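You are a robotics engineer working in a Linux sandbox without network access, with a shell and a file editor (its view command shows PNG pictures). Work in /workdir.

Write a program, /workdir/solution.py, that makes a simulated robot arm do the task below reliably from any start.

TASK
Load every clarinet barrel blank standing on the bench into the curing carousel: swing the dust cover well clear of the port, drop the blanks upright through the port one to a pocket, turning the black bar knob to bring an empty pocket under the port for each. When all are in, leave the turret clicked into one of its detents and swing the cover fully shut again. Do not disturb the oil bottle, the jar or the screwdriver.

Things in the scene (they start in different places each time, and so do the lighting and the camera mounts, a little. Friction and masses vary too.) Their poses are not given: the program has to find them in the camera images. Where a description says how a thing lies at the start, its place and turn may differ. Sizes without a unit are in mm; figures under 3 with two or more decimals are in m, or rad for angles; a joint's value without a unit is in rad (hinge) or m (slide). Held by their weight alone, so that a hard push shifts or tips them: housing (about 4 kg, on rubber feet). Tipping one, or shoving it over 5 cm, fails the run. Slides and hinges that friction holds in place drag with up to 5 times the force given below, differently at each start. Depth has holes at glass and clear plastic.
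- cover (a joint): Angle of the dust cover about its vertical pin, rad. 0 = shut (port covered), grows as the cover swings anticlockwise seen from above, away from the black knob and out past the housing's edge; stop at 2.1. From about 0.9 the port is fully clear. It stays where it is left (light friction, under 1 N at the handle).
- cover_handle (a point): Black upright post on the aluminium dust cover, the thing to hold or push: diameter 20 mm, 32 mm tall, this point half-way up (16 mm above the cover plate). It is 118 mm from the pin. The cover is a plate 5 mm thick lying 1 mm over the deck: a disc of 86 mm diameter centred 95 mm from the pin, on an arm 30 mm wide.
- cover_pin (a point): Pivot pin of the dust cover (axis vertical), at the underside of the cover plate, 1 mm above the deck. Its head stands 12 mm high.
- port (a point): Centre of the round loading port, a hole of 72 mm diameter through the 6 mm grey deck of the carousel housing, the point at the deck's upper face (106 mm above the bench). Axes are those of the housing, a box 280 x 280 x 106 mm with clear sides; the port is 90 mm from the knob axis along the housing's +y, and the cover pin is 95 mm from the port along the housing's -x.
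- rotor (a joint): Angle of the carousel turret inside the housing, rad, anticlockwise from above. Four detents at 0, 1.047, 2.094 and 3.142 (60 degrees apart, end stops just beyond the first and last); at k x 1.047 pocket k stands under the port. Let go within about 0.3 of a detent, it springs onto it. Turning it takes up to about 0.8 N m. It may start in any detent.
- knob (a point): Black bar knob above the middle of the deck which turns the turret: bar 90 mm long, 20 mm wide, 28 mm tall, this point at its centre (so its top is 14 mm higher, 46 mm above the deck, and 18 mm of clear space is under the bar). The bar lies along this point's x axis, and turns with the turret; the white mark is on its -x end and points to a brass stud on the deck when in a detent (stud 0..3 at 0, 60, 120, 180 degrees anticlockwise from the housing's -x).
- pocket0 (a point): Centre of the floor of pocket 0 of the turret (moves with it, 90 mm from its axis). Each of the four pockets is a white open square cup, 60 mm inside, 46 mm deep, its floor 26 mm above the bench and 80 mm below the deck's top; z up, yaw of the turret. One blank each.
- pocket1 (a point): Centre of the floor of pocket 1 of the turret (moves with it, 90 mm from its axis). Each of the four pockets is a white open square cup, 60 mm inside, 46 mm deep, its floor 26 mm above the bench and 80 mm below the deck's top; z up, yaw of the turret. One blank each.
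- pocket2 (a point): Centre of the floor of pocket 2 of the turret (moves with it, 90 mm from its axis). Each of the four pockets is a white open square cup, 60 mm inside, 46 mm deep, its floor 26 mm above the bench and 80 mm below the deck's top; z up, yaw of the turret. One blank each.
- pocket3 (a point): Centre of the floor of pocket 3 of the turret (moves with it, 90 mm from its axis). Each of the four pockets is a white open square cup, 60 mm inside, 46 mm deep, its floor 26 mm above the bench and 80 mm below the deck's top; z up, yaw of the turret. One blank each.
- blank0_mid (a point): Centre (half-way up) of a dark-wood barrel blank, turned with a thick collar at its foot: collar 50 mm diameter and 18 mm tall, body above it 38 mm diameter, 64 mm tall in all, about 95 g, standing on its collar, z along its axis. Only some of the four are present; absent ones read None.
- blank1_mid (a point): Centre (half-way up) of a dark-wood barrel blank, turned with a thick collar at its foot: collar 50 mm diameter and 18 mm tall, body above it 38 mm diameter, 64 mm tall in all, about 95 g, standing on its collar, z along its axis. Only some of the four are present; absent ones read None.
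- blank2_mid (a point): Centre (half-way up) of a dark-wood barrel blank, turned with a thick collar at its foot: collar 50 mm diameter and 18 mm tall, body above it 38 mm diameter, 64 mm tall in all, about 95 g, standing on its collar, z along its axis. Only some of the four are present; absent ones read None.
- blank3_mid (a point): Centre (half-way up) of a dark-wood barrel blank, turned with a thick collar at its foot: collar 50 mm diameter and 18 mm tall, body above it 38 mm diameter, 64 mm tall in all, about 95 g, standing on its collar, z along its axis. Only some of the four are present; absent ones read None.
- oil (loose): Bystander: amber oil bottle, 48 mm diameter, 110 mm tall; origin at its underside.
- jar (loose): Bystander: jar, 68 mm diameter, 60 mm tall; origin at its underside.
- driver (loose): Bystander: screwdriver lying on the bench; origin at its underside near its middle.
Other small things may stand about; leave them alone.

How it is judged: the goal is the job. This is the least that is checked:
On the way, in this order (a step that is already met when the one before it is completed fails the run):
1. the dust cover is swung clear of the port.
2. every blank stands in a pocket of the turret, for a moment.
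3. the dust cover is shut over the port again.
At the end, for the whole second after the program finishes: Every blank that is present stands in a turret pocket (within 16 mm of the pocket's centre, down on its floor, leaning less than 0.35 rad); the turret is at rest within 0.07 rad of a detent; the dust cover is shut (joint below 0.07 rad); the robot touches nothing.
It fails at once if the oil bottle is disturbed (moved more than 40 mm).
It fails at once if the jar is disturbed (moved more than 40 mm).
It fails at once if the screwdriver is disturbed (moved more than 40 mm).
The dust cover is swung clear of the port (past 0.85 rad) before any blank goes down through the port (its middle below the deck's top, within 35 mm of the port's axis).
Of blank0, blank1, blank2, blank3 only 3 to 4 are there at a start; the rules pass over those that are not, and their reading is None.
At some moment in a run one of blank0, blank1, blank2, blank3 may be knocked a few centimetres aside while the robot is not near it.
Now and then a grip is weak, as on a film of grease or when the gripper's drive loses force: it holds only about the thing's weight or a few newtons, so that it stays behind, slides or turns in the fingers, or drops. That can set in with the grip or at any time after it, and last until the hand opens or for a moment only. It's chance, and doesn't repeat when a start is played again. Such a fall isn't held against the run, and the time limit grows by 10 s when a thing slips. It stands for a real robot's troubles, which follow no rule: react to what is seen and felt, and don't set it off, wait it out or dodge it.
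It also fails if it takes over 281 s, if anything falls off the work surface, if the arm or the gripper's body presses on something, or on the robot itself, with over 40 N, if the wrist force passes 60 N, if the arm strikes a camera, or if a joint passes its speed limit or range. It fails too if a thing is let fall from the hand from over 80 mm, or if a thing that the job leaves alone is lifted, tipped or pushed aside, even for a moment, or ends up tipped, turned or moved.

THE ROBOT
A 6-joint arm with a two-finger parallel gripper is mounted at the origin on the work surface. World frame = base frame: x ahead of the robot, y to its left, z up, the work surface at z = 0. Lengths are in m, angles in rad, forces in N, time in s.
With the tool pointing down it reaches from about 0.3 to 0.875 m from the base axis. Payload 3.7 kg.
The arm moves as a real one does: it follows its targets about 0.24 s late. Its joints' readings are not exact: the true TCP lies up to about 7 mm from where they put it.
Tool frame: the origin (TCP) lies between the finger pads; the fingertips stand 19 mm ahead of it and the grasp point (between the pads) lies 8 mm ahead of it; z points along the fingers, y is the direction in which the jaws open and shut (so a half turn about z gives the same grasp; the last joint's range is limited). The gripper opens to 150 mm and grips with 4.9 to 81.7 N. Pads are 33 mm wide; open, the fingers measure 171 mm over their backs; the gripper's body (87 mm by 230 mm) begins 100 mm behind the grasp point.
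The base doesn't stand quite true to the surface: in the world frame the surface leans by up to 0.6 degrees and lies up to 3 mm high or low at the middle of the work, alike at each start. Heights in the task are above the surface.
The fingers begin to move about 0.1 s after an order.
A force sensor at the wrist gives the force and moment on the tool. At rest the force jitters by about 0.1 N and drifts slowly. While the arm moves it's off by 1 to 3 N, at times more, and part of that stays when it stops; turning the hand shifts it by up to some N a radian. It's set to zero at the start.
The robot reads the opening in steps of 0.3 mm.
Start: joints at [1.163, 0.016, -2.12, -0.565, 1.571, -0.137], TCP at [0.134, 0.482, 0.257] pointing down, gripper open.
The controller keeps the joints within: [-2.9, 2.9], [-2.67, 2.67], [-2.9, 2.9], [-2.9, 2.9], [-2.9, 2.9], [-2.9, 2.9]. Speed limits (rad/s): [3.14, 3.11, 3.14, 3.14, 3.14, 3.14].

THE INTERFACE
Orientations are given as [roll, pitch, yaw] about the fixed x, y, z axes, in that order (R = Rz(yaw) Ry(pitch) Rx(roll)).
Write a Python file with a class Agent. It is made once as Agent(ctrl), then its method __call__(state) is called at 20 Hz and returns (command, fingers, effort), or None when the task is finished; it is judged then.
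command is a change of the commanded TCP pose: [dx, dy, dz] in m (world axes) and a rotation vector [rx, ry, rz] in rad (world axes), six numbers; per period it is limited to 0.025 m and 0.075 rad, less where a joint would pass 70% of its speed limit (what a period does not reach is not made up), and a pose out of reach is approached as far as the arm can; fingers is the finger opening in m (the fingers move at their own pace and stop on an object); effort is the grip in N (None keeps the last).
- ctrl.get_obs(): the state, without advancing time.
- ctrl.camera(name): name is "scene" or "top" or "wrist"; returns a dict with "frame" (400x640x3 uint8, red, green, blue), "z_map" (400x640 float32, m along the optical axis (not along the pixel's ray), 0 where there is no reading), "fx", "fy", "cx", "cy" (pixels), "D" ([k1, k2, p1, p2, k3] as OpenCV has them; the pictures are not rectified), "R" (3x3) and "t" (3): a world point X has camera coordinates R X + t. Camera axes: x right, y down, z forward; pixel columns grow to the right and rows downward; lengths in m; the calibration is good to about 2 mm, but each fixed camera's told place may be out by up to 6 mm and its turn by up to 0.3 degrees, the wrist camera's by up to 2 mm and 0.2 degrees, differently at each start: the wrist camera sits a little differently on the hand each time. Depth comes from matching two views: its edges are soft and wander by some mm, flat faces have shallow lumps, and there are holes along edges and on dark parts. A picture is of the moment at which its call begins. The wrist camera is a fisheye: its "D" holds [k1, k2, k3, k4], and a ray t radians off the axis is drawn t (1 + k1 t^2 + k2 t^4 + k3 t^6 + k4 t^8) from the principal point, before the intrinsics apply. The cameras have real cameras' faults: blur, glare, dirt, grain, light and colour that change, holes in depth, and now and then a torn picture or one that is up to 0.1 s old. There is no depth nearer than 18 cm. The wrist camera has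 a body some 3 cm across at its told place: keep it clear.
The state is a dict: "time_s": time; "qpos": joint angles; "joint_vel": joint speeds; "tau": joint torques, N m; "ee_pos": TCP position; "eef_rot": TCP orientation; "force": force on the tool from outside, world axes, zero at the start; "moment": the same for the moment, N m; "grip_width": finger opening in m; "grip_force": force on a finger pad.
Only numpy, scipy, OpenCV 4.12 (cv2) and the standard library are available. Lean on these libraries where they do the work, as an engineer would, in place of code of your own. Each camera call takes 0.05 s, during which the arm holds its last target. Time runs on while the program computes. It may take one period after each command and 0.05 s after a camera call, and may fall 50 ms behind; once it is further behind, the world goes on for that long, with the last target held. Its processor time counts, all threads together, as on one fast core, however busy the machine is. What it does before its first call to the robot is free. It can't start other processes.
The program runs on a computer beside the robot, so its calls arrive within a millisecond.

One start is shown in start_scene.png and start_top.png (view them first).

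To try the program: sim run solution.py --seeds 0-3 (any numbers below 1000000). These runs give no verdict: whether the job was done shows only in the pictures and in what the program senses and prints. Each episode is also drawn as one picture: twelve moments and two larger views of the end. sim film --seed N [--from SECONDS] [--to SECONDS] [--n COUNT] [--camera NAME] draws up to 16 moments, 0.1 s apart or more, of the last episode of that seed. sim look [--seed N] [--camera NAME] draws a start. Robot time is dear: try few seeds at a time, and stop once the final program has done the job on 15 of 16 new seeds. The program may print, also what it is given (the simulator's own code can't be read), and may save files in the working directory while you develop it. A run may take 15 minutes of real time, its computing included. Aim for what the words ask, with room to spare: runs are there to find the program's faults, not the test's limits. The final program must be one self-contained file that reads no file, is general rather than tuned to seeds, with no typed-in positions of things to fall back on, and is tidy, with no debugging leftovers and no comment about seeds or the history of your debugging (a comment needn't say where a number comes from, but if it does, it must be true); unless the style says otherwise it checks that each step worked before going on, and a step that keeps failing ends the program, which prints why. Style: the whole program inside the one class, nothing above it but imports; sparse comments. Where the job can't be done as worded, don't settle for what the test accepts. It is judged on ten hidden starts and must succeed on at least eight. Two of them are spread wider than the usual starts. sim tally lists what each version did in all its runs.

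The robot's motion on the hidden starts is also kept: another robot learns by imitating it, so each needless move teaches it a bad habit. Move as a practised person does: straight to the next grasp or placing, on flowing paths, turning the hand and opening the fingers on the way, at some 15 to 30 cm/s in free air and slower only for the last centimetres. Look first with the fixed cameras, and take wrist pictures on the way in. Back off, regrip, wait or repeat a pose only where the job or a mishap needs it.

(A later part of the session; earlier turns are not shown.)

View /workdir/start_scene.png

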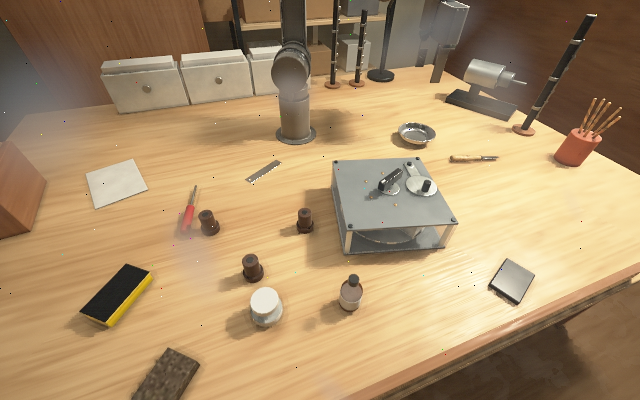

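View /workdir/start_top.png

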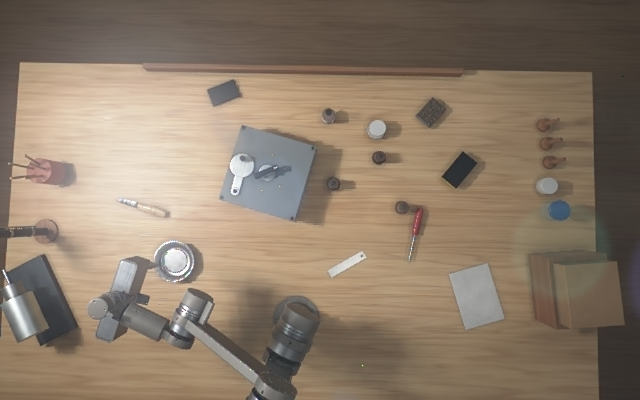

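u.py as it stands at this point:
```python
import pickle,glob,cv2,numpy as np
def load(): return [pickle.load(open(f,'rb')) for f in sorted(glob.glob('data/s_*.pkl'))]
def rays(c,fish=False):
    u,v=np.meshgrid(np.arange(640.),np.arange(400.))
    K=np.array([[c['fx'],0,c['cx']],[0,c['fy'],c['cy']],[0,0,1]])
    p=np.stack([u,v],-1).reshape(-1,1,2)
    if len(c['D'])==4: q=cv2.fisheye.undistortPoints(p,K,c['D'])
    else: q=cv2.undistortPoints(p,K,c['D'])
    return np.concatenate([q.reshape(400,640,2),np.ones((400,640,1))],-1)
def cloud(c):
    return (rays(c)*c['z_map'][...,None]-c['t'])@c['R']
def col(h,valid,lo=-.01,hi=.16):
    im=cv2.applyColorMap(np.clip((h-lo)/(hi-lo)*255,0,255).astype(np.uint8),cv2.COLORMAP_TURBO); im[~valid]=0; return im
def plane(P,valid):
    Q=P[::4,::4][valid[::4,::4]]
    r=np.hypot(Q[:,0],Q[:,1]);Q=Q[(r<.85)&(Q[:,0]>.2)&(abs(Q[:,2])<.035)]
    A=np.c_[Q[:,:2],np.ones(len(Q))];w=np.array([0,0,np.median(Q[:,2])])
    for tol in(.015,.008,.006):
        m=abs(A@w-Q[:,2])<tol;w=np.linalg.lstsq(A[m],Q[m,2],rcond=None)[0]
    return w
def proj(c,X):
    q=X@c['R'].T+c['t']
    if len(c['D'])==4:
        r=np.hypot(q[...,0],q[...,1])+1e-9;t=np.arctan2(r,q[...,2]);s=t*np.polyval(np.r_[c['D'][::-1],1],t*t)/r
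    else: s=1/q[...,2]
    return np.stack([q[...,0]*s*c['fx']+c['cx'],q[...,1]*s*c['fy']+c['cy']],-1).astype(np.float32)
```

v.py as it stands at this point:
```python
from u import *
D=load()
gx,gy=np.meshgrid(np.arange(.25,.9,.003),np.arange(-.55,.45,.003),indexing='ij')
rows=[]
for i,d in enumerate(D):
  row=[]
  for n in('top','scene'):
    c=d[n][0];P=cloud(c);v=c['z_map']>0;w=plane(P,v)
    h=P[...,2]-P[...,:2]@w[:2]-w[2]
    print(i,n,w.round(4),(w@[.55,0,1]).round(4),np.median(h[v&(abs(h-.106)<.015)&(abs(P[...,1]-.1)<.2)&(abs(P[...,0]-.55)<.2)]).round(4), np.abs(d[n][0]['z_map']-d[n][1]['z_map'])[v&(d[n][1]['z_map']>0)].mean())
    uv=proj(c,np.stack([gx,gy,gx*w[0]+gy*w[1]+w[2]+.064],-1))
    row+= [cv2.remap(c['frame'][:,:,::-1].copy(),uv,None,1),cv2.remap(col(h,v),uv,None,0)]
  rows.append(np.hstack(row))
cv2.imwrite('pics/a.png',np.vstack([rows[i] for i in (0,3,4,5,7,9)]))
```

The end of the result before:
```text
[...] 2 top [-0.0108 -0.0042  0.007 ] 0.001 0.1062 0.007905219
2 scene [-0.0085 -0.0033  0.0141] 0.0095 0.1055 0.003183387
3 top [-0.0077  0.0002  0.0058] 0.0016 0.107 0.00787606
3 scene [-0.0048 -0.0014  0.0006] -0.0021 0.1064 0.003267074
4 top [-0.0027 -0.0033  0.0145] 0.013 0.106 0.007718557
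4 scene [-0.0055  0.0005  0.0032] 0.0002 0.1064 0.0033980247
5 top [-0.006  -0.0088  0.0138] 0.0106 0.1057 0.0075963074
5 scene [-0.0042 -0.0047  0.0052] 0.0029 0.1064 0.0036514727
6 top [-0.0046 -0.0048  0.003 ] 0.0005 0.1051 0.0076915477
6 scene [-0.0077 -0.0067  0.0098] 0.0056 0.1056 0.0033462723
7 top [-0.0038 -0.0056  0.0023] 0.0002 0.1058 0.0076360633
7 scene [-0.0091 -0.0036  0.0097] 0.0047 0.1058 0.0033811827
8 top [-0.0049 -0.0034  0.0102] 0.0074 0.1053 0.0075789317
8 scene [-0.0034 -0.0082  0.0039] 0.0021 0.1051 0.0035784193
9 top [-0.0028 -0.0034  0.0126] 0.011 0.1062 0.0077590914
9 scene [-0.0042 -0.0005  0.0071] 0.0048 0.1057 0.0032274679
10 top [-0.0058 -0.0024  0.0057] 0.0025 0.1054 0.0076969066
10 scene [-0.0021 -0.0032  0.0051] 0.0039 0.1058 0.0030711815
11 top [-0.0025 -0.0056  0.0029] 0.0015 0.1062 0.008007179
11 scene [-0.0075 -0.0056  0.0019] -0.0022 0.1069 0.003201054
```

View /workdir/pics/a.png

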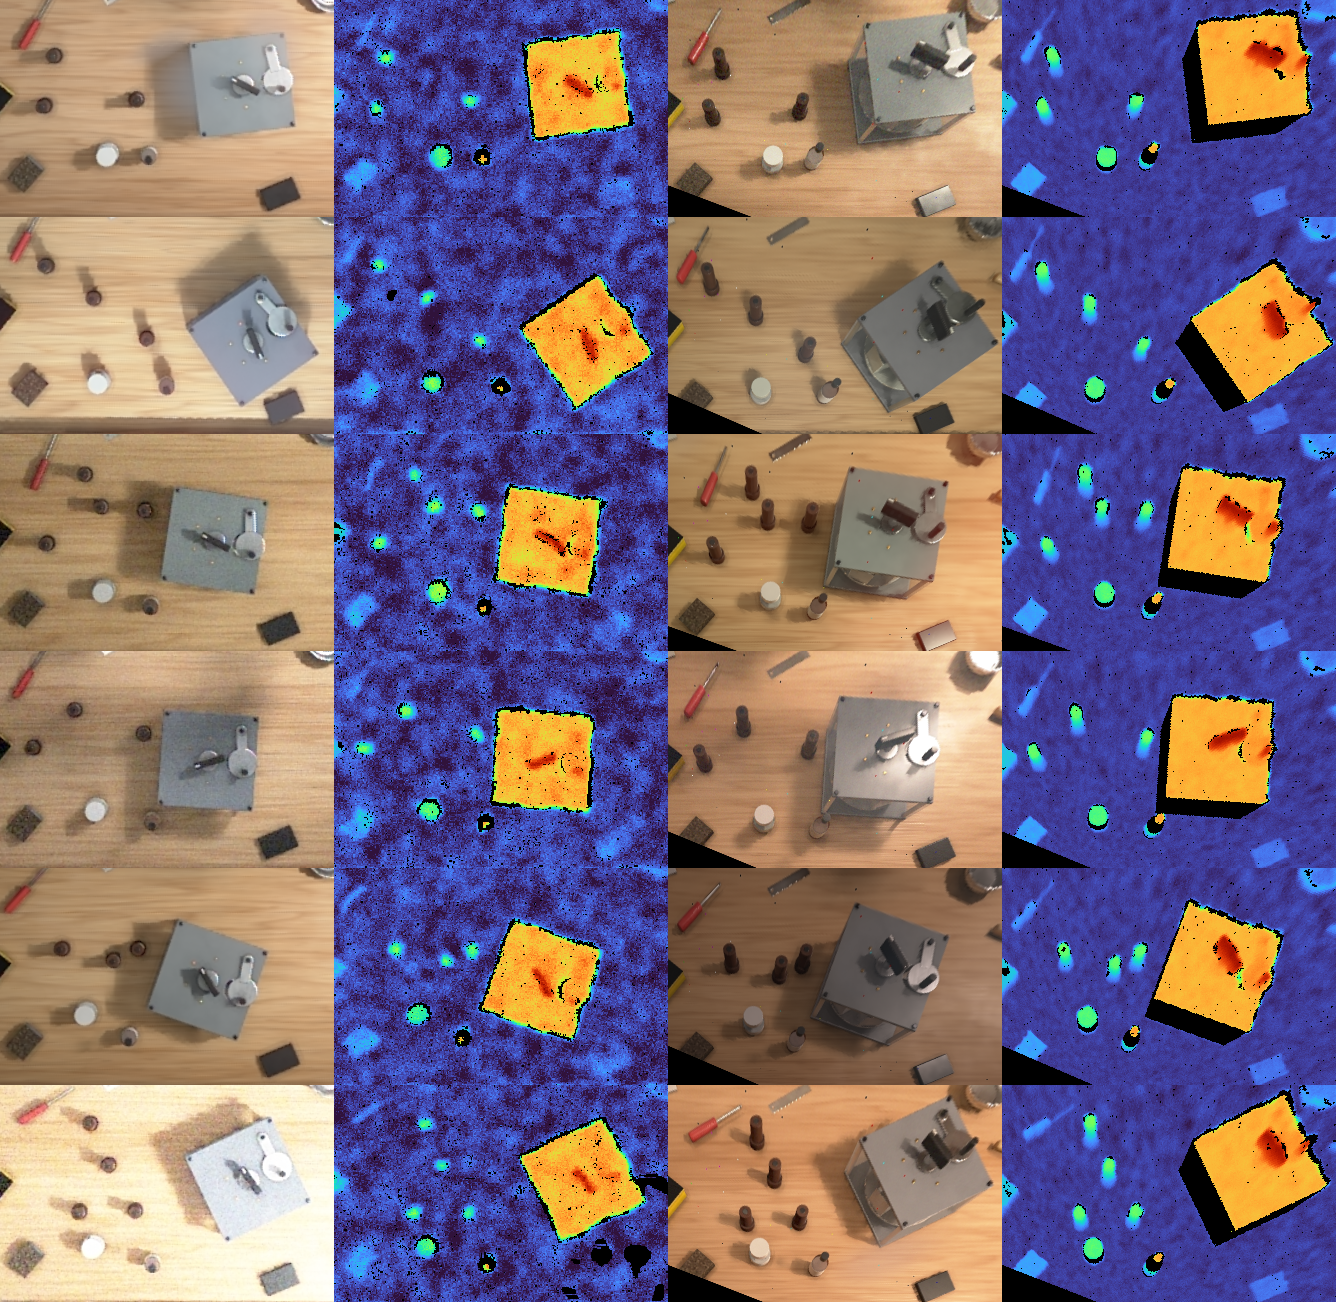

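```bash
cd /workdir; mkdir -p logs; cat > ex1.py <<'E'
import numpy as np, pickle, time, cv2
from scipy.spatial.transform import Rotation as Ro
class Agent:
    def __init__(s, ctrl):
        s.c=ctrl; s.g=s.run(); s.log=[]; s.pics=[]; s.f=.15; s.e=10
    def __call__(s, st):
        s.st=st
        try: cmd=next(s.g)
        except StopIteration:
            pickle.dump((s.log,s.pics),open('/workdir/logs/ex1.pkl','wb')); return None
        s.log.append((st,s.p.copy(),s.yaw,s.f))
        return cmd,s.f,s.e
    def go(s,p,yaw,T,wait=14,pic=True):
        p0,y0=s.p.copy(),s.yaw;n=int(T*20)
        for i in range(1,n+1):
            u=i/n;u=u*u*(3-2*u);q=p0+(np.array(p)-p0)*u;y=y0+(yaw-y0)*u
            c=np.r_[q-s.p,0,0,y-s.yaw];s.p,s.yaw=q,y
            if i==n//2 and pic: s.pics.append((s.c.get_obs(),s.c.camera('wrist')))
            yield c
        for i in range(wait): yield np.zeros(6)
        if pic: s.pics.append((s.c.get_obs(),s.c.camera('wrist')))
    def run(s):
        s.p=s.st['ee_pos'].copy();s.yaw=s.st['eef_rot'][2]
        c=s.c.camera('scene')
        u,v=np.meshgrid(np.arange(640.),np.arange(400.))
        P=(np.stack([(u-c['cx'])/c['fx'],(v-c['cy'])/c['fy'],u*0+1],-1)*c['z_map'][...,None]-c['t'])@c['R']
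        m=(abs(P[...,2]-.11)<.012)&(abs(P[...,0]-.55)<.25)&(abs(P[...,1]-.15)<.22)
        (x,y),sz,a=cv2.minAreaRect(P[m][:,:2].astype(np.float32));a=(np.radians(a)+np.pi/4)%(np.pi/2)-np.pi/4
        print(x,y,sz,a)
        H=lambda u,v,z:[x+u*np.cos(a)-v*np.sin(a),y+u*np.sin(a)+v*np.cos(a),z]
        s.f=.05
        yield from s.go(H(.023,.09,.25),a,2.5)
        yield from s.go(H(.023,.09,.185),a,.8)
        yield from s.go(H(0,0,.195),a+1.047,1.2)
        s.f=.065
        yield from s.go([.55,-.1,.2],a+1.047,1.5)
        yield from s.go([.55,-.1,.12],a+1.047,.8)
        s.f=0
        yield from s.go([.55,-.1,.2],a+1.047,.8)
        yield from s.go(H(0,-.1,.2),a,1.2,pic=False)
        yield from s.go(H(0,-.1,.14),a,.8)
        f0=s.st['force'].copy()
        while abs(s.st['force'][2]-f0[2])<6 and s.p[2]>.11:
            s.p=s.p+[0,0,-.0003];yield np.array([0,0,-.0003,0,0,0])
        for i in range(10): yield np.zeros(6)
        yield from s.go(H(0,-.1,.16),a,.6,pic=False)
E
sim run ex1.py --seeds 0; cat > v.py <<'E'
from u import *
log,pics=pickle.load(open('logs/ex1.pkl','rb'))
np.set_printoptions(precision=4,suppress=True,linewidth=200)
for st,p,y,f in log[:70:2]+log[-90:]: print(round(st['time_s'],2),p,(st['ee_pos']-p)*1000,round(y-st['eef_rot'][2],3),st['force'].round(1),st['moment'].round(2),f,round(st['grip_width'],4),round(st['grip_force'],1))
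ims=[c['frame'][:,:,::-1] for _,c in pics]
cv2.imwrite('pics/a.png',np.vstack([np.hstack(ims[i:i+3]) for i in range(0,12,3)]))
ims=[col(cloud(c)[...,2],c['z_map']>0) for _,c in pics]
cv2.imwrite('pics/b.png',np.vstack([np.hstack(ims[i:i+3]) for i in range(0,12,3)]))
E
python3 v.py
```

View /workdir/pics/a.png

View /workdir/pics/b.png

```text
seed 0: ran (21.95 s)
  peaks (forces smoothed over 0.04 s; joint_speed as a share of its limit): {'wrist_N': 36.18, 'joint_speed': 0.51}
  printed:
    0.48695433139801025 0.17919984459877014 (0.2943171262741089, 0.3045268952846527) 0.11224024739955607
seed 0 drawn, picture: /workdir/pics/film_13_0.png
1 run
0.0 [0.134  0.4811 0.2569] [-0.4336  0.2487  0.0081] -0.001 [0. 0. 0.] [-0. -0.  0.] 0.05 0.1499 0.0
0.15 [0.1373 0.4791 0.2568] [-3.8006  2.1794  0.1708] -0.012 [ 0.   0.1 -0.1] [-0. -0. -0.] 0.05 0.1499 0.0
0.25 [0.1438 0.4754 0.2567] [-10.0257   5.817    0.4207] -0.033 [-0.2  0.1 -0.1] [ 0.01  0.02 -0.  ] 0.05 0.1392 0.0
0.35 [0.153  0.4701 0.2565] [-17.182   10.2741   0.9195] -0.056 [-0.3  1.4  0.6] [ 0.02  0.04 -0.  ] 0.05 0.1222 0.0
0.45 [0.1648 0.4633 0.2563] [-24.4534  14.4142   0.9933] -0.079 [0.1 0.3 0.6] [ 0.01  0.04 -0.  ] 0.05 0.1046 0.0
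0.55 [0.1789 0.4553 0.256 ] [-31.2524  18.441    1.1217] -0.102 [-0.4  0.6 -1.3] [ 0.02  0.03 -0.01] 0.05 0.087 0.0
0.65 [0.1949 0.4461 0.2557] [-37.4326  22.161    1.2939] -0.122 [-0.7  1.5  0.1] [ 0.02  0.02 -0.  ] 0.05 0.0691 0.0
0.75 [0.2126 0.4359 0.2554] [-42.9442  25.5041   1.4487] -0.14 [-2.1 -1.   1. ] [ 0.01  0.02 -0.  ] 0.05 0.0536 0.0
0.85 [0.2317 0.425  0.255 ] [-47.797   28.4331   1.5624] -0.157 [ 0.2 -1.4  0.2] [ 0.01  0.01 -0.  ] 0.05 0.0504 0.0
0.95 [0.252  0.4133 0.2546] [-51.9321  30.9392   1.6662] -0.17 [-0.6 -1.2 -1.1] [ 0.01  0.01 -0.  ] 0.05 0.0501 0.0
1.05 [0.2731 0.4013 0.2542] [-55.2977  33.0039   1.7645] -0.181 [0.2 0.3 0.6] [-0.   -0.01 -0.  ] 0.05 0.0501 0.0
1.15 [0.2947 0.3888 0.2538] [-57.8769  34.6      1.8341] -0.19 [ 1.3  0.1 -0.1] [-0.01 -0.01 -0.  ] 0.05 0.0501 0.0
1.25 [0.3166 0.3763 0.2534] [-59.7552  35.6162   2.3287] -0.196 [0.2 0.1 0.1] [-0.01 -0.03 -0.01] 0.05 0.0501 0.0
1.4 [0.3385 0.3637 0.253 ] [-52.5623  30.7327   1.9844] -0.171 [ 1.2  1.3 -0.8] [-0.02 -0.06 -0.01] 0.05 0.0501 0.0
1.5 [0.3602 0.3513 0.2526] [-56.8992  33.0779   2.0917] -0.184 [ 1.4  0.9 -0.1] [-0.   -0.01 -0.01] 0.05 0.0501 0.0
1.6 [0.3813 0.3392 0.2522] [-58.8792  34.2928   2.2066] -0.19 [1.  0.9 0.7] [-0.01 -0.03 -0.01] 0.05 0.0501 0.0
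1.7 [0.4015 0.3276 0.2518] [-58.6911  34.2762   2.2525] -0.19 [ 1.3 -0.4 -0.2] [-0.03 -0.04 -0.  ] 0.05 0.0501 0.0
1.8 [0.4206 0.3166 0.2515] [-57.0369  33.3533   2.244 ] -0.184 [ 0.1  0.2 -0.5] [-0.04 -0.06 -0.01] 0.05 0.0501 0.0
1.9 [0.4383 0.3064 0.2512] [-54.2953  31.734    2.21  ] -0.175 [ 2.3 -1.2 -0. ] [-0.04 -0.06 -0.01] 0.05 0.0501 0.0
2.0 [0.4544 0.2972 0.2509] [-50.5219  29.5962   2.2513] -0.163 [ 1.9 -1.4  0.5] [-0.05 -0.07 -0.01] 0.05 0.0501 0.0
2.1 [0.4684 0.2892 0.2506] [-45.7497  27.0033   2.4004] -0.148 [ 1.4 -1.1  1.3] [-0.05 -0.07 -0.01] 0.05 0.0501 0.0
2.2 [0.4802 0.2824 0.2504] [-40.1711  23.8661   2.4931] -0.131 [ 0.3 -2.1  0.3] [-0.06 -0.07 -0.02] 0.05 0.0501 0.0
2.3 [0.4895 0.2771 0.2502] [-34.0583  20.2197   2.2063] -0.111 [ 1.8 -0.2  1. ] [-0.07 -0.08 -0.02] 0.05 0.0501 0.0
2.4 [0.4959 0.2734 0.2501] [-27.0665  16.3261   1.7806] -0.089 [ 2.  -1.8 -1. ] [-0.07 -0.09 -0.02] 0.05 0.0501 0.0
2.5 [0.4993 0.2715 0.25  ] [-19.3358  11.9449   1.3105] -0.064 [ 1.4 -1.8 -0.5] [-0.08 -0.1  -0.03] 0.05 0.0501 0.0
2.6 [0.4997 0.2712 0.25  ] [-11.276    7.2895   0.9566] -0.038 [ 1.6 -2.5 -0.2] [-0.08 -0.1  -0.02] 0.05 0.0501 0.0
2.7 [0.4997 0.2712 0.25  ] [-5.6166  3.9731  0.7496] -0.019 [ 2.  -1.2 -0.7] [-0.08 -0.1  -0.02] 0.05 0.0501 0.0
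2.8 [0.4997 0.2712 0.25  ] [-2.636   2.1944  0.6627] -0.009 [ 2.4 -1.7 -0.7] [-0.08 -0.08 -0.02] 0.05 0.0501 0.0
2.9 [0.4997 0.2712 0.25  ] [-1.2789  1.3894  0.6793] -0.005 [ 2.1 -2.   0.1] [-0.07 -0.08 -0.02] 0.05 0.0501 0.0
3.0 [0.4997 0.2712 0.25  ] [-0.6147  1.0292  0.7296] -0.002 [ 1.7 -2.2  0. ] [-0.07 -0.07 -0.03] 0.05 0.0501 0.0
3.1 [0.4997 0.2712 0.25  ] [-0.268   0.8261  0.7337] -0.001 [ 2.  -1.3 -0. ] [-0.06 -0.08 -0.02] 0.05 0.0501 0.0
3.2 [0.4997 0.2712 0.25  ] [-0.0646  0.691   0.706 ] -0.001 [ 1.7 -1.8 -0.1] [-0.06 -0.07 -0.02] 0.05 0.0501 0.0
3.3 [0.4997 0.2712 0.2493] [0.0461 0.6011 1.4043] -0.0 [ 1.9 -1.7 -0.2] [-0.06 -0.07 -0.02] 0.05 0.0501 0.0
3.45 [0.4997 0.2712 0.244 ] [0.1234 0.5177 6.6203] -0.0 [ 1.8 -1.6 -0.1] [-0.07 -0.07 -0.02] 0.05 0.0501 0.0
3.55 [0.4997 0.2712 0.2349] [ 0.258   0.5404 15.2374] -0.0 [ 1.9 -2.  -0.1] [-0.07 -0.06 -0.02] 0.05 0.0501 0.0
16.15 [0.4982 0.0798 0.1385] [0.2777 0.4671 2.067 ] 0.0 [ 1.9 -1.7 -0.1] [-0.06 -0.07 -0.02] 0 0.0006 0.0
16.2 [0.4982 0.0798 0.1382] [0.2704 0.4567 2.1758] 0.0 [ 1.8 -1.8 -0.2] [-0.06 -0.07 -0.02] 0 0.0006 0.0
16.25 [0.4982 0.0798 0.1379] [0.2465 0.4692 2.223 ] 0.0 [ 2.  -1.8  0. ] [-0.06 -0.07 -0.02] 0 0.0006 0.0
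16.3 [0.4982 0.0798 0.1376] [0.2297 0.4604 2.2552] 0.0 [ 1.9 -1.9 -0.1] [-0.07 -0.07 -0.01] 0 0.0006 0.0
16.35 [0.4982 0.0798 0.1373] [0.2116 0.4581 2.2583] 0.0 [ 1.8 -1.8  0.1] [-0.06 -0.06 -0.02] 0 0.0006 0.0
16.4 [0.4982 0.0798 0.137 ] [0.1971 0.4612 2.2674] 0.0 [ 1.4 -1.9  0.2] [-0.07 -0.07 -0.02] 0 0.0006 0.0
16.45 [0.4982 0.0798 0.1367] [0.1992 0.4658 2.2791] 0.0 [ 1.5 -1.8  0. ] [-0.07 -0.07 -0.01] 0 0.0006 0.0
16.5 [0.4982 0.0798 0.1364] [0.1881 0.47   2.2758] 0.0 [ 1.9 -1.6  0.1] [-0.06 -0.07 -0.01] 0 0.0006 0.0
16.55 [0.4982 0.0798 0.1361] [0.1991 0.4562 2.2924] 0.0 [ 1.6 -1.5  0.1] [-0.06 -0.08 -0.02] 0 0.0006 0.0
16.6 [0.4982 0.0798 0.1358] [0.2008 0.4558 2.3035] 0.0 [ 1.7 -1.8  0.2] [-0.06 -0.08 -0.02] 0 0.0006 0.0
16.65 [0.4982 0.0798 0.1355] [0.1956 0.4624 2.3051] 0.0 [ 1.8 -1.7  0.2] [-0.06 -0.07 -0.02] 0 0.0006 0.0
16.7 [0.4982 0.0798 0.1352] [0.1962 0.4685 2.3146] 0.0 [ 1.6 -1.5  0. ] [-0.06 -0.07 -0.01] 0 0.0006 0.0
16.75 [0.4982 0.0798 0.1349] [0.1986 0.4621 2.3112] 0.0 [ 1.6 -1.5  0.1] [-0.06 -0.07 -0.02] 0 0.0006 0.0
16.8 [0.4982 0.0798 0.1346] [0.1964 0.4651 2.3145] 0.0 [ 2.  -1.5  0.2] [-0.07 -0.07 -0.02] 0 0.0006 0.0
16.85 [0.4982 0.0798 0.1343] [0.2064 0.4577 2.3285] 0.0 [ 1.9 -1.7  0.2] [-0.06 -0.08 -0.02] 0 0.0006 0.0
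16.9 [0.4982 0.0798 0.134 ] [0.1993 0.4617 2.3201] 0.0 [ 2.2 -1.5  0.1] [-0.07 -0.07 -0.02] 0 0.0006 0.0
16.95 [0.4982 0.0798 0.1337] [0.2031 0.4617 2.3222] 0.0 [ 1.9 -1.9  0.1] [-0.07 -0.08 -0.03] 0 0.0006 0.0
17.0 [0.4982 0.0798 0.1334] [0.2024 0.4588 2.3269] 0.0 [ 1.8 -1.8  0.1] [-0.07 -0.07 -0.03] 0 0.0006 0.0
17.05 [0.4982 0.0798 0.1331] [0.1988 0.4619 2.3211] 0.0 [ 2.  -2.   0.2] [-0.06 -0.07 -0.01] 0 0.0006 0.0
17.1 [0.4982 0.0798 0.1328] [0.2009 0.4655 2.3239] 0.0 [ 2.1 -1.5  0.4] [-0.07 -0.07 -0.02] 0 0.0006 0.0
17.15 [0.4982 0.0798 0.1325] [0.1964 0.4603 2.3261] 0.0 [ 1.6 -1.7  0.3] [-0.06 -0.07 -0.02] 0 0.0006 0.0
17.2 [0.4982 0.0798 0.1322] [0.2028 0.4628 2.3258] 0.0 [ 2.  -2.   0.1] [-0.06 -0.08 -0.02] 0 0.0006 0.0
17.25 [0.4982 0.0798 0.1319] [0.2072 0.4591 2.3331] 0.0 [ 1.5 -1.7  0.2] [-0.06 -0.07 -0.02] 0 0.0006 0.0
17.3 [0.4982 0.0798 0.1316] [0.1996 0.4672 2.3226] 0.0 [ 1.5 -1.8  0.1] [-0.06 -0.08 -0.02] 0 0.0006 0.0
17.35 [0.4982 0.0798 0.1313] [0.2009 0.4656 2.3238] 0.0 [ 1.8 -1.8 -0.2] [-0.07 -0.08 -0.02] 0 0.0006 0.0
17.4 [0.4982 0.0798 0.131 ] [0.2063 0.4589 2.3304] 0.0 [ 1.5 -1.8  0.1] [-0.07 -0.07 -0.02] 0 0.0006 0.0
17.45 [0.4982 0.0798 0.1307] [0.2043 0.4567 2.3289] 0.0 [ 1.7 -1.8 -0. ] [-0.07 -0.08 -0.02] 0 0.0006 0.0
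17.5 [0.4982 0.0798 0.1304] [0.2054 0.4622 2.333 ] 0.0 [ 1.7 -1.7  0. ] [-0.07 -0.08 -0.02] 0 0.0006 0.0
17.55 [0.4982 0.0798 0.1301] [0.209  0.4611 2.3328] 0.0 [ 1.9 -1.6 -0.4] [-0.07 -0.07 -0.02] 0 0.0006 0.0
17.6 [0.4982 0.0798 0.1298] [0.2097 0.4584 2.3351] 0.0 [ 1.7 -1.8 -0.4] [-0.07 -0.07 -0.02] 0 0.0006 0.0
17.65 [0.4982 0.0798 0.1295] [0.2025 0.4917 2.33  ] -0.0 [ 1.8 -1.6 -0.3] [-0.07 -0.07 -0.02] 0 0.0006 0.0
17.7 [0.4982 0.0798 0.1292] [0.1944 0.5224 2.3306] -0.0 [ 1.5 -1.8 -0. ] [-0.07 -0.07 -0.02] 0 0.0006 0.0
17.75 [0.4982 0.0798 0.1289] [0.1994 0.54   2.3367] -0.0 [ 1.6 -1.7 -0.1] [-0.06 -0.07 -0.02] 0 0.0006 0.0
17.8 [0.4982 0.0798 0.1286] [0.1883 0.538  2.3281] -0.0 [ 1.8 -1.6  0.2] [-0.06 -0.07 -0.02] 0 0.0006 0.0
17.85 [0.4982 0.0798 0.1283] [0.1952 0.5378 2.3303] -0.0 [ 1.8 -1.4 -0.3] [-0.06 -0.07 -0.02] 0 0.0006 0.0
17.9 [0.4982 0.0798 0.128 ] [0.1948 0.5339 2.3318] -0.0 [ 1.7 -1.4 -0. ] [-0.06 -0.07 -0.02] 0 0.0006 0.0
17.95 [0.4982 0.0798 0.1277] [0.1905 0.5358 2.3306] -0.0 [ 1.6 -1.2  0.2] [-0.06 -0.07 -0.02] 0 0.0006 0.0
18.0 [0.4982 0.0798 0.1274] [0.1963 0.5324 2.335 ] -0.0 [ 1.7 -1.4  0.1] [-0.06 -0.08 -0.02] 0 0.0006 0.0
18.05 [0.4982 0.0798 0.1271] [0.196  0.5351 2.3381] -0.0 [ 1.7 -1.7  0.2] [-0.07 -0.07 -0.02] 0 0.0006 0.0
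18.1 [0.4982 0.0798 0.1268] [0.1941 0.5349 2.3305] -0.0 [ 1.7 -1.8  0. ] [-0.06 -0.07 -0.02] 0 0.0006 0.0
18.15 [0.4982 0.0798 0.1265] [0.1937 0.5373 2.3307] -0.0 [ 1.7 -1.7  0.1] [-0.06 -0.07 -0.01] 0 0.0006 0.0
18.2 [0.4982 0.0798 0.1262] [0.1952 0.5342 2.3349] -0.0 [ 1.7 -1.9 -0.2] [-0.07 -0.07 -0.02] 0 0.0006 0.0
18.25 [0.4982 0.0798 0.1259] [0.1957 0.5431 2.3375] -0.0 [ 1.4 -1.9  0. ] [-0.06 -0.08 -0.02] 0 0.0006 0.0
18.3 [0.4982 0.0798 0.1256] [0.1939 0.5441 2.3326] -0.0 [ 2.2 -1.8  0.2] [-0.07 -0.08 -0.01] 0 0.0006 0.0
18.35 [0.4982 0.0798 0.1253] [0.192  0.5329 2.3318] -0.0 [ 2.  -1.8  0.2] [-0.07 -0.07 -0.02] 0 0.0006 0.0
18.4 [0.4982 0.0798 0.125 ] [0.1952 0.5327 2.3297] -0.0 [ 2.  -1.6  0.1] [-0.06 -0.08 -0.02] 0 0.0006 0.0
18.45 [0.4982 0.0798 0.1247] [0.187  0.5366 2.3267] -0.0 [ 1.6 -1.8  0.1] [-0.06 -0.07 -0.03] 0 0.0006 0.0
18.5 [0.4982 0.0798 0.1244] [0.1999 0.5344 2.3349] -0.0 [ 1.7 -2.   0.1] [-0.07 -0.08 -0.02] 0 0.0006 0.0
18.55 [0.4982 0.0798 0.1241] [0.1856 0.5386 2.3218] -0.0 [ 1.7 -1.6  0.4] [-0.07 -0.07 -0.02] 0 0.0006 0.0
18.6 [0.4982 0.0798 0.1238] [0.2003 0.5295 2.3351] -0.0 [ 1.4 -1.5  0.3] [-0.06 -0.07 -0.02] 0 0.0006 0.0
18.65 [0.4982 0.0798 0.1235] [0.1948 0.5381 2.3308] -0.0 [ 1.7 -1.5 -0.2] [-0.05 -0.07 -0.02] 0 0.0006 0.0
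18.7 [0.4982 0.0798 0.1232] [0.1943 0.5377 2.3306] -0.0 [ 2.  -1.8  0.1] [-0.06 -0.07 -0.02] 0 0.0006 0.0
18.75 [0.4982 0.0798 0.1229] [0.1978 0.5379 2.3382] -0.0 [ 1.8 -1.8  0.3] [-0.06 -0.08 -0.02] 0 0.0006 0.0
18.8 [0.4982 0.0798 0.1226] [0.2453 0.5356 2.3962] -0.0 [-1.1 -1.7  4.9] [-0.1   0.7  -0.01] 0 0.0006 2.4
18.85 [0.4982 0.0798 0.1226] [0.3177 0.5278 2.3156] -0.0 [-6.9 -2.3 12.9] [-0.21  2.22  0.01] 0 0.0006 6.4
18.9 [0.4982 0.0798 0.1226] [0.33   0.5247 2.2749] -0.0 [-9.7 -2.5 16.7] [-0.23  2.98  0.01] 0 0.0006 8.3
18.95 [0.4982 0.0798 0.1226] [0.3477 0.521  2.2371] -0.0 [-12.7  -2.5  20.9] [-0.26  3.76  0.  ] 0 0.0006 10.4
19.0 [0.4982 0.0798 0.1226] [0.3605 0.5157 2.213 ] -0.0 [-15.1  -3.   24.2] [-0.28  4.36  0.  ] 0 0.0006 12.0
19.05 [0.4982 0.0798 0.1226] [0.3733 0.5072 2.2003] -0.0 [-16.3  -2.8  26.1] [-0.29  4.73 -0.  ] 0 0.0006 12.9
19.1 [0.4982 0.0798 0.1226] [0.3789 0.5113 2.195 ] -0.0 [-17.3  -2.8  27.3] [-0.3   4.97 -0.01] 0 0.0006 13.6
19.15 [0.4982 0.0798 0.1226] [0.3877 0.5095 2.1927] -0.0 [-17.8  -2.8  28.2] [-0.31  5.13 -0.01] 0 0.0006 14.0
19.2 [0.4982 0.0798 0.1226] [0.3886 0.5037 2.186 ] -0.0 [-18.4  -2.9  28.8] [-0.31  5.26 -0.  ] 0 0.0006 14.3
19.25 [0.4982 0.0798 0.1226] [0.3875 0.5074 2.1836] -0.0 [-18.8  -2.7  29.1] [-0.31  5.33 -0.  ] 0 0.0006 14.4
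19.3 [0.4982 0.0798 0.1226] [0.3795 0.5034 2.1733] -0.0 [-19.1  -2.8  29.4] [-0.32  5.38  0.  ] 0 0.0006 14.6
19.35 [0.4982 0.0798 0.1233] [0.3847 0.5131 1.4388] -0.0 [-19.1  -2.8  29.5] [-0.31  5.41 -0.  ] 0 0.0006 14.6
19.4 [0.4982 0.0798 0.1254] [ 0.3921  0.5106 -0.5889] -0.0 [-19.3  -3.   29.6] [-0.32  5.44 -0.  ] 0 0.0006 14.7
19.45 [0.4982 0.0798 0.1284] [ 0.3891  0.5029 -3.6656] -0.0 [-19.3  -2.8  29.7] [-0.32  5.43  0.  ] 0 0.0006 14.7
19.5 [0.4982 0.0798 0.1323] [ 0.3904  0.5049 -7.5124] -0.0 [-19.2  -2.8  29.6] [-0.31  5.43  0.  ] 0 0.0006 14.7
19.55 [0.4982 0.0798 0.1367] [  0.3099   0.5091 -11.8139] -0.0 [-8.7 -2.3 18.2] [-0.15  2.72  0.01] 0 0.0006 9.3
19.6 [0.4982 0.0798 0.1413] [  0.0629   0.5007 -16.1699] -0.0 [ 2.9 -1.3  0.3] [-0.04 -0.19 -0.03] 0 0.0006 0.1
19.65 [0.4982 0.0798 0.1459] [ -0.5899   0.4842 -20.1734] -0.0 [ 1.8 -1.2 -0.5] [-0.05 -0.07 -0.02] 0 0.0006 0.0
19.7 [0.4982 0.0798 0.1503] [ -0.9944   0.4771 -22.7334] -0.0 [ 1.8 -1.9 -1.2] [-0.06 -0.06 -0.02] 0 0.0006 0.0
19.75 [0.4982 0.0798 0.1542] [ -0.9037   0.4771 -23.4423] -0.0 [ 1.  -2.  -0.2] [-0.06 -0.07 -0.02] 0 0.0006 0.0
19.8 [0.4982 0.0798 0.1572] [ -0.5092   0.4893 -22.4577] -0.0 [ 1.1 -1.2 -0.4] [-0.06 -0.08 -0.02] 0 0.0006 0.0
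19.85 [0.4982 0.0798 0.1593] [ -0.0408   0.5011 -19.991 ] -0.0 [ 1.2 -2.4 -1. ] [-0.06 -0.08 -0.02] 0 0.0006 0.0
19.9 [0.4982 0.0798 0.16  ] [  0.3514   0.5146 -16.2243] -0.0 [ 0.3 -2.3  0.2] [-0.06 -0.08 -0.02] 0 0.0006 0.0
19.95 [0.4982 0.0798 0.16  ] [  0.5938   0.5117 -12.0528] -0.0 [ 1.6 -2.7  0.5] [-0.06 -0.07 -0.02] 0 0.0006 0.0
20.0 [0.4982 0.0798 0.16  ] [ 0.729   0.5203 -8.3899] -0.0 [ 2.2 -1.6 -0. ] [-0.06 -0.07 -0.02] 0 0.0006 0.0
20.05 [0.4982 0.0798 0.16  ] [ 0.8205  0.5149 -5.4093] -0.0 [ 1.6 -2.3 -0.4] [-0.06 -0.07 -0.02] 0 0.0006 0.0
20.1 [0.4982 0.0798 0.16  ] [ 0.8121  0.5246 -3.2662] -0.0 [ 2.2 -2.3  0.2] [-0.06 -0.08 -0.02] 0 0.0006 0.0
20.15 [0.4982 0.0798 0.16  ] [ 0.6814  0.5138 -1.9264] -0.0 [ 2.  -2.2  0.6] [-0.06 -0.07 -0.02] 0 0.0006 0.0
20.2 [0.4982 0.0798 0.16  ] [ 0.4731  0.5147 -1.1751] -0.0 [ 1.8 -1.9  0.4] [-0.06 -0.07 -0.02] 0 0.0006 0.0
20.25 [0.4982 0.0798 0.16  ] [ 0.2702  0.5081 -0.7773] -0.0 [ 1.7 -1.7  0. ] [-0.06 -0.07 -0.02] 0 0.0006 0.0
20.3 [0.4982 0.0798 0.16  ] [ 0.1357  0.5023 -0.5301] -0.0 [ 1.8 -1.6  0.1] [-0.06 -0.07 -0.02] 0 0.0006 0.0
20.35 [0.4982 0.0798 0.16  ] [ 0.0456  0.5029 -0.3623] -0.0 [ 1.8 -1.6 -0.1] [-0.06 -0.07 -0.02] 0 0.0006 0.0
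20.4 [0.4982 0.0798 0.16  ] [ 0.0215  0.4992 -0.2068] -0.0 [ 1.7 -1.7  0. ] [-0.06 -0.08 -0.02] 0 0.0006 0.0
20.45 [0.4982 0.0798 0.16  ] [ 0.0159  0.502  -0.0729] -0.0 [ 1.8 -1.6  0. ] [-0.07 -0.07 -0.02] 0 0.0006 0.0
20.5 [0.4982 0.0798 0.16  ] [0.0331 0.5015 0.06  ] -0.0 [ 1.9 -1.8 -0.1] [-0.06 -0.07 -0.02] 0 0.0006 0.0
20.55 [0.4982 0.0798 0.16  ] [0.055  0.4993 0.1697] -0.0 [ 1.8 -1.8 -0.1] [-0.06 -0.08 -0.02] 0 0.0006 0.0
20.6 [0.4982 0.0798 0.16  ] [0.077  0.4963 0.2652] -0.0 [ 2.1 -1.8 -0. ] [-0.07 -0.08 -0.02] 0 0.0006 0.0
```

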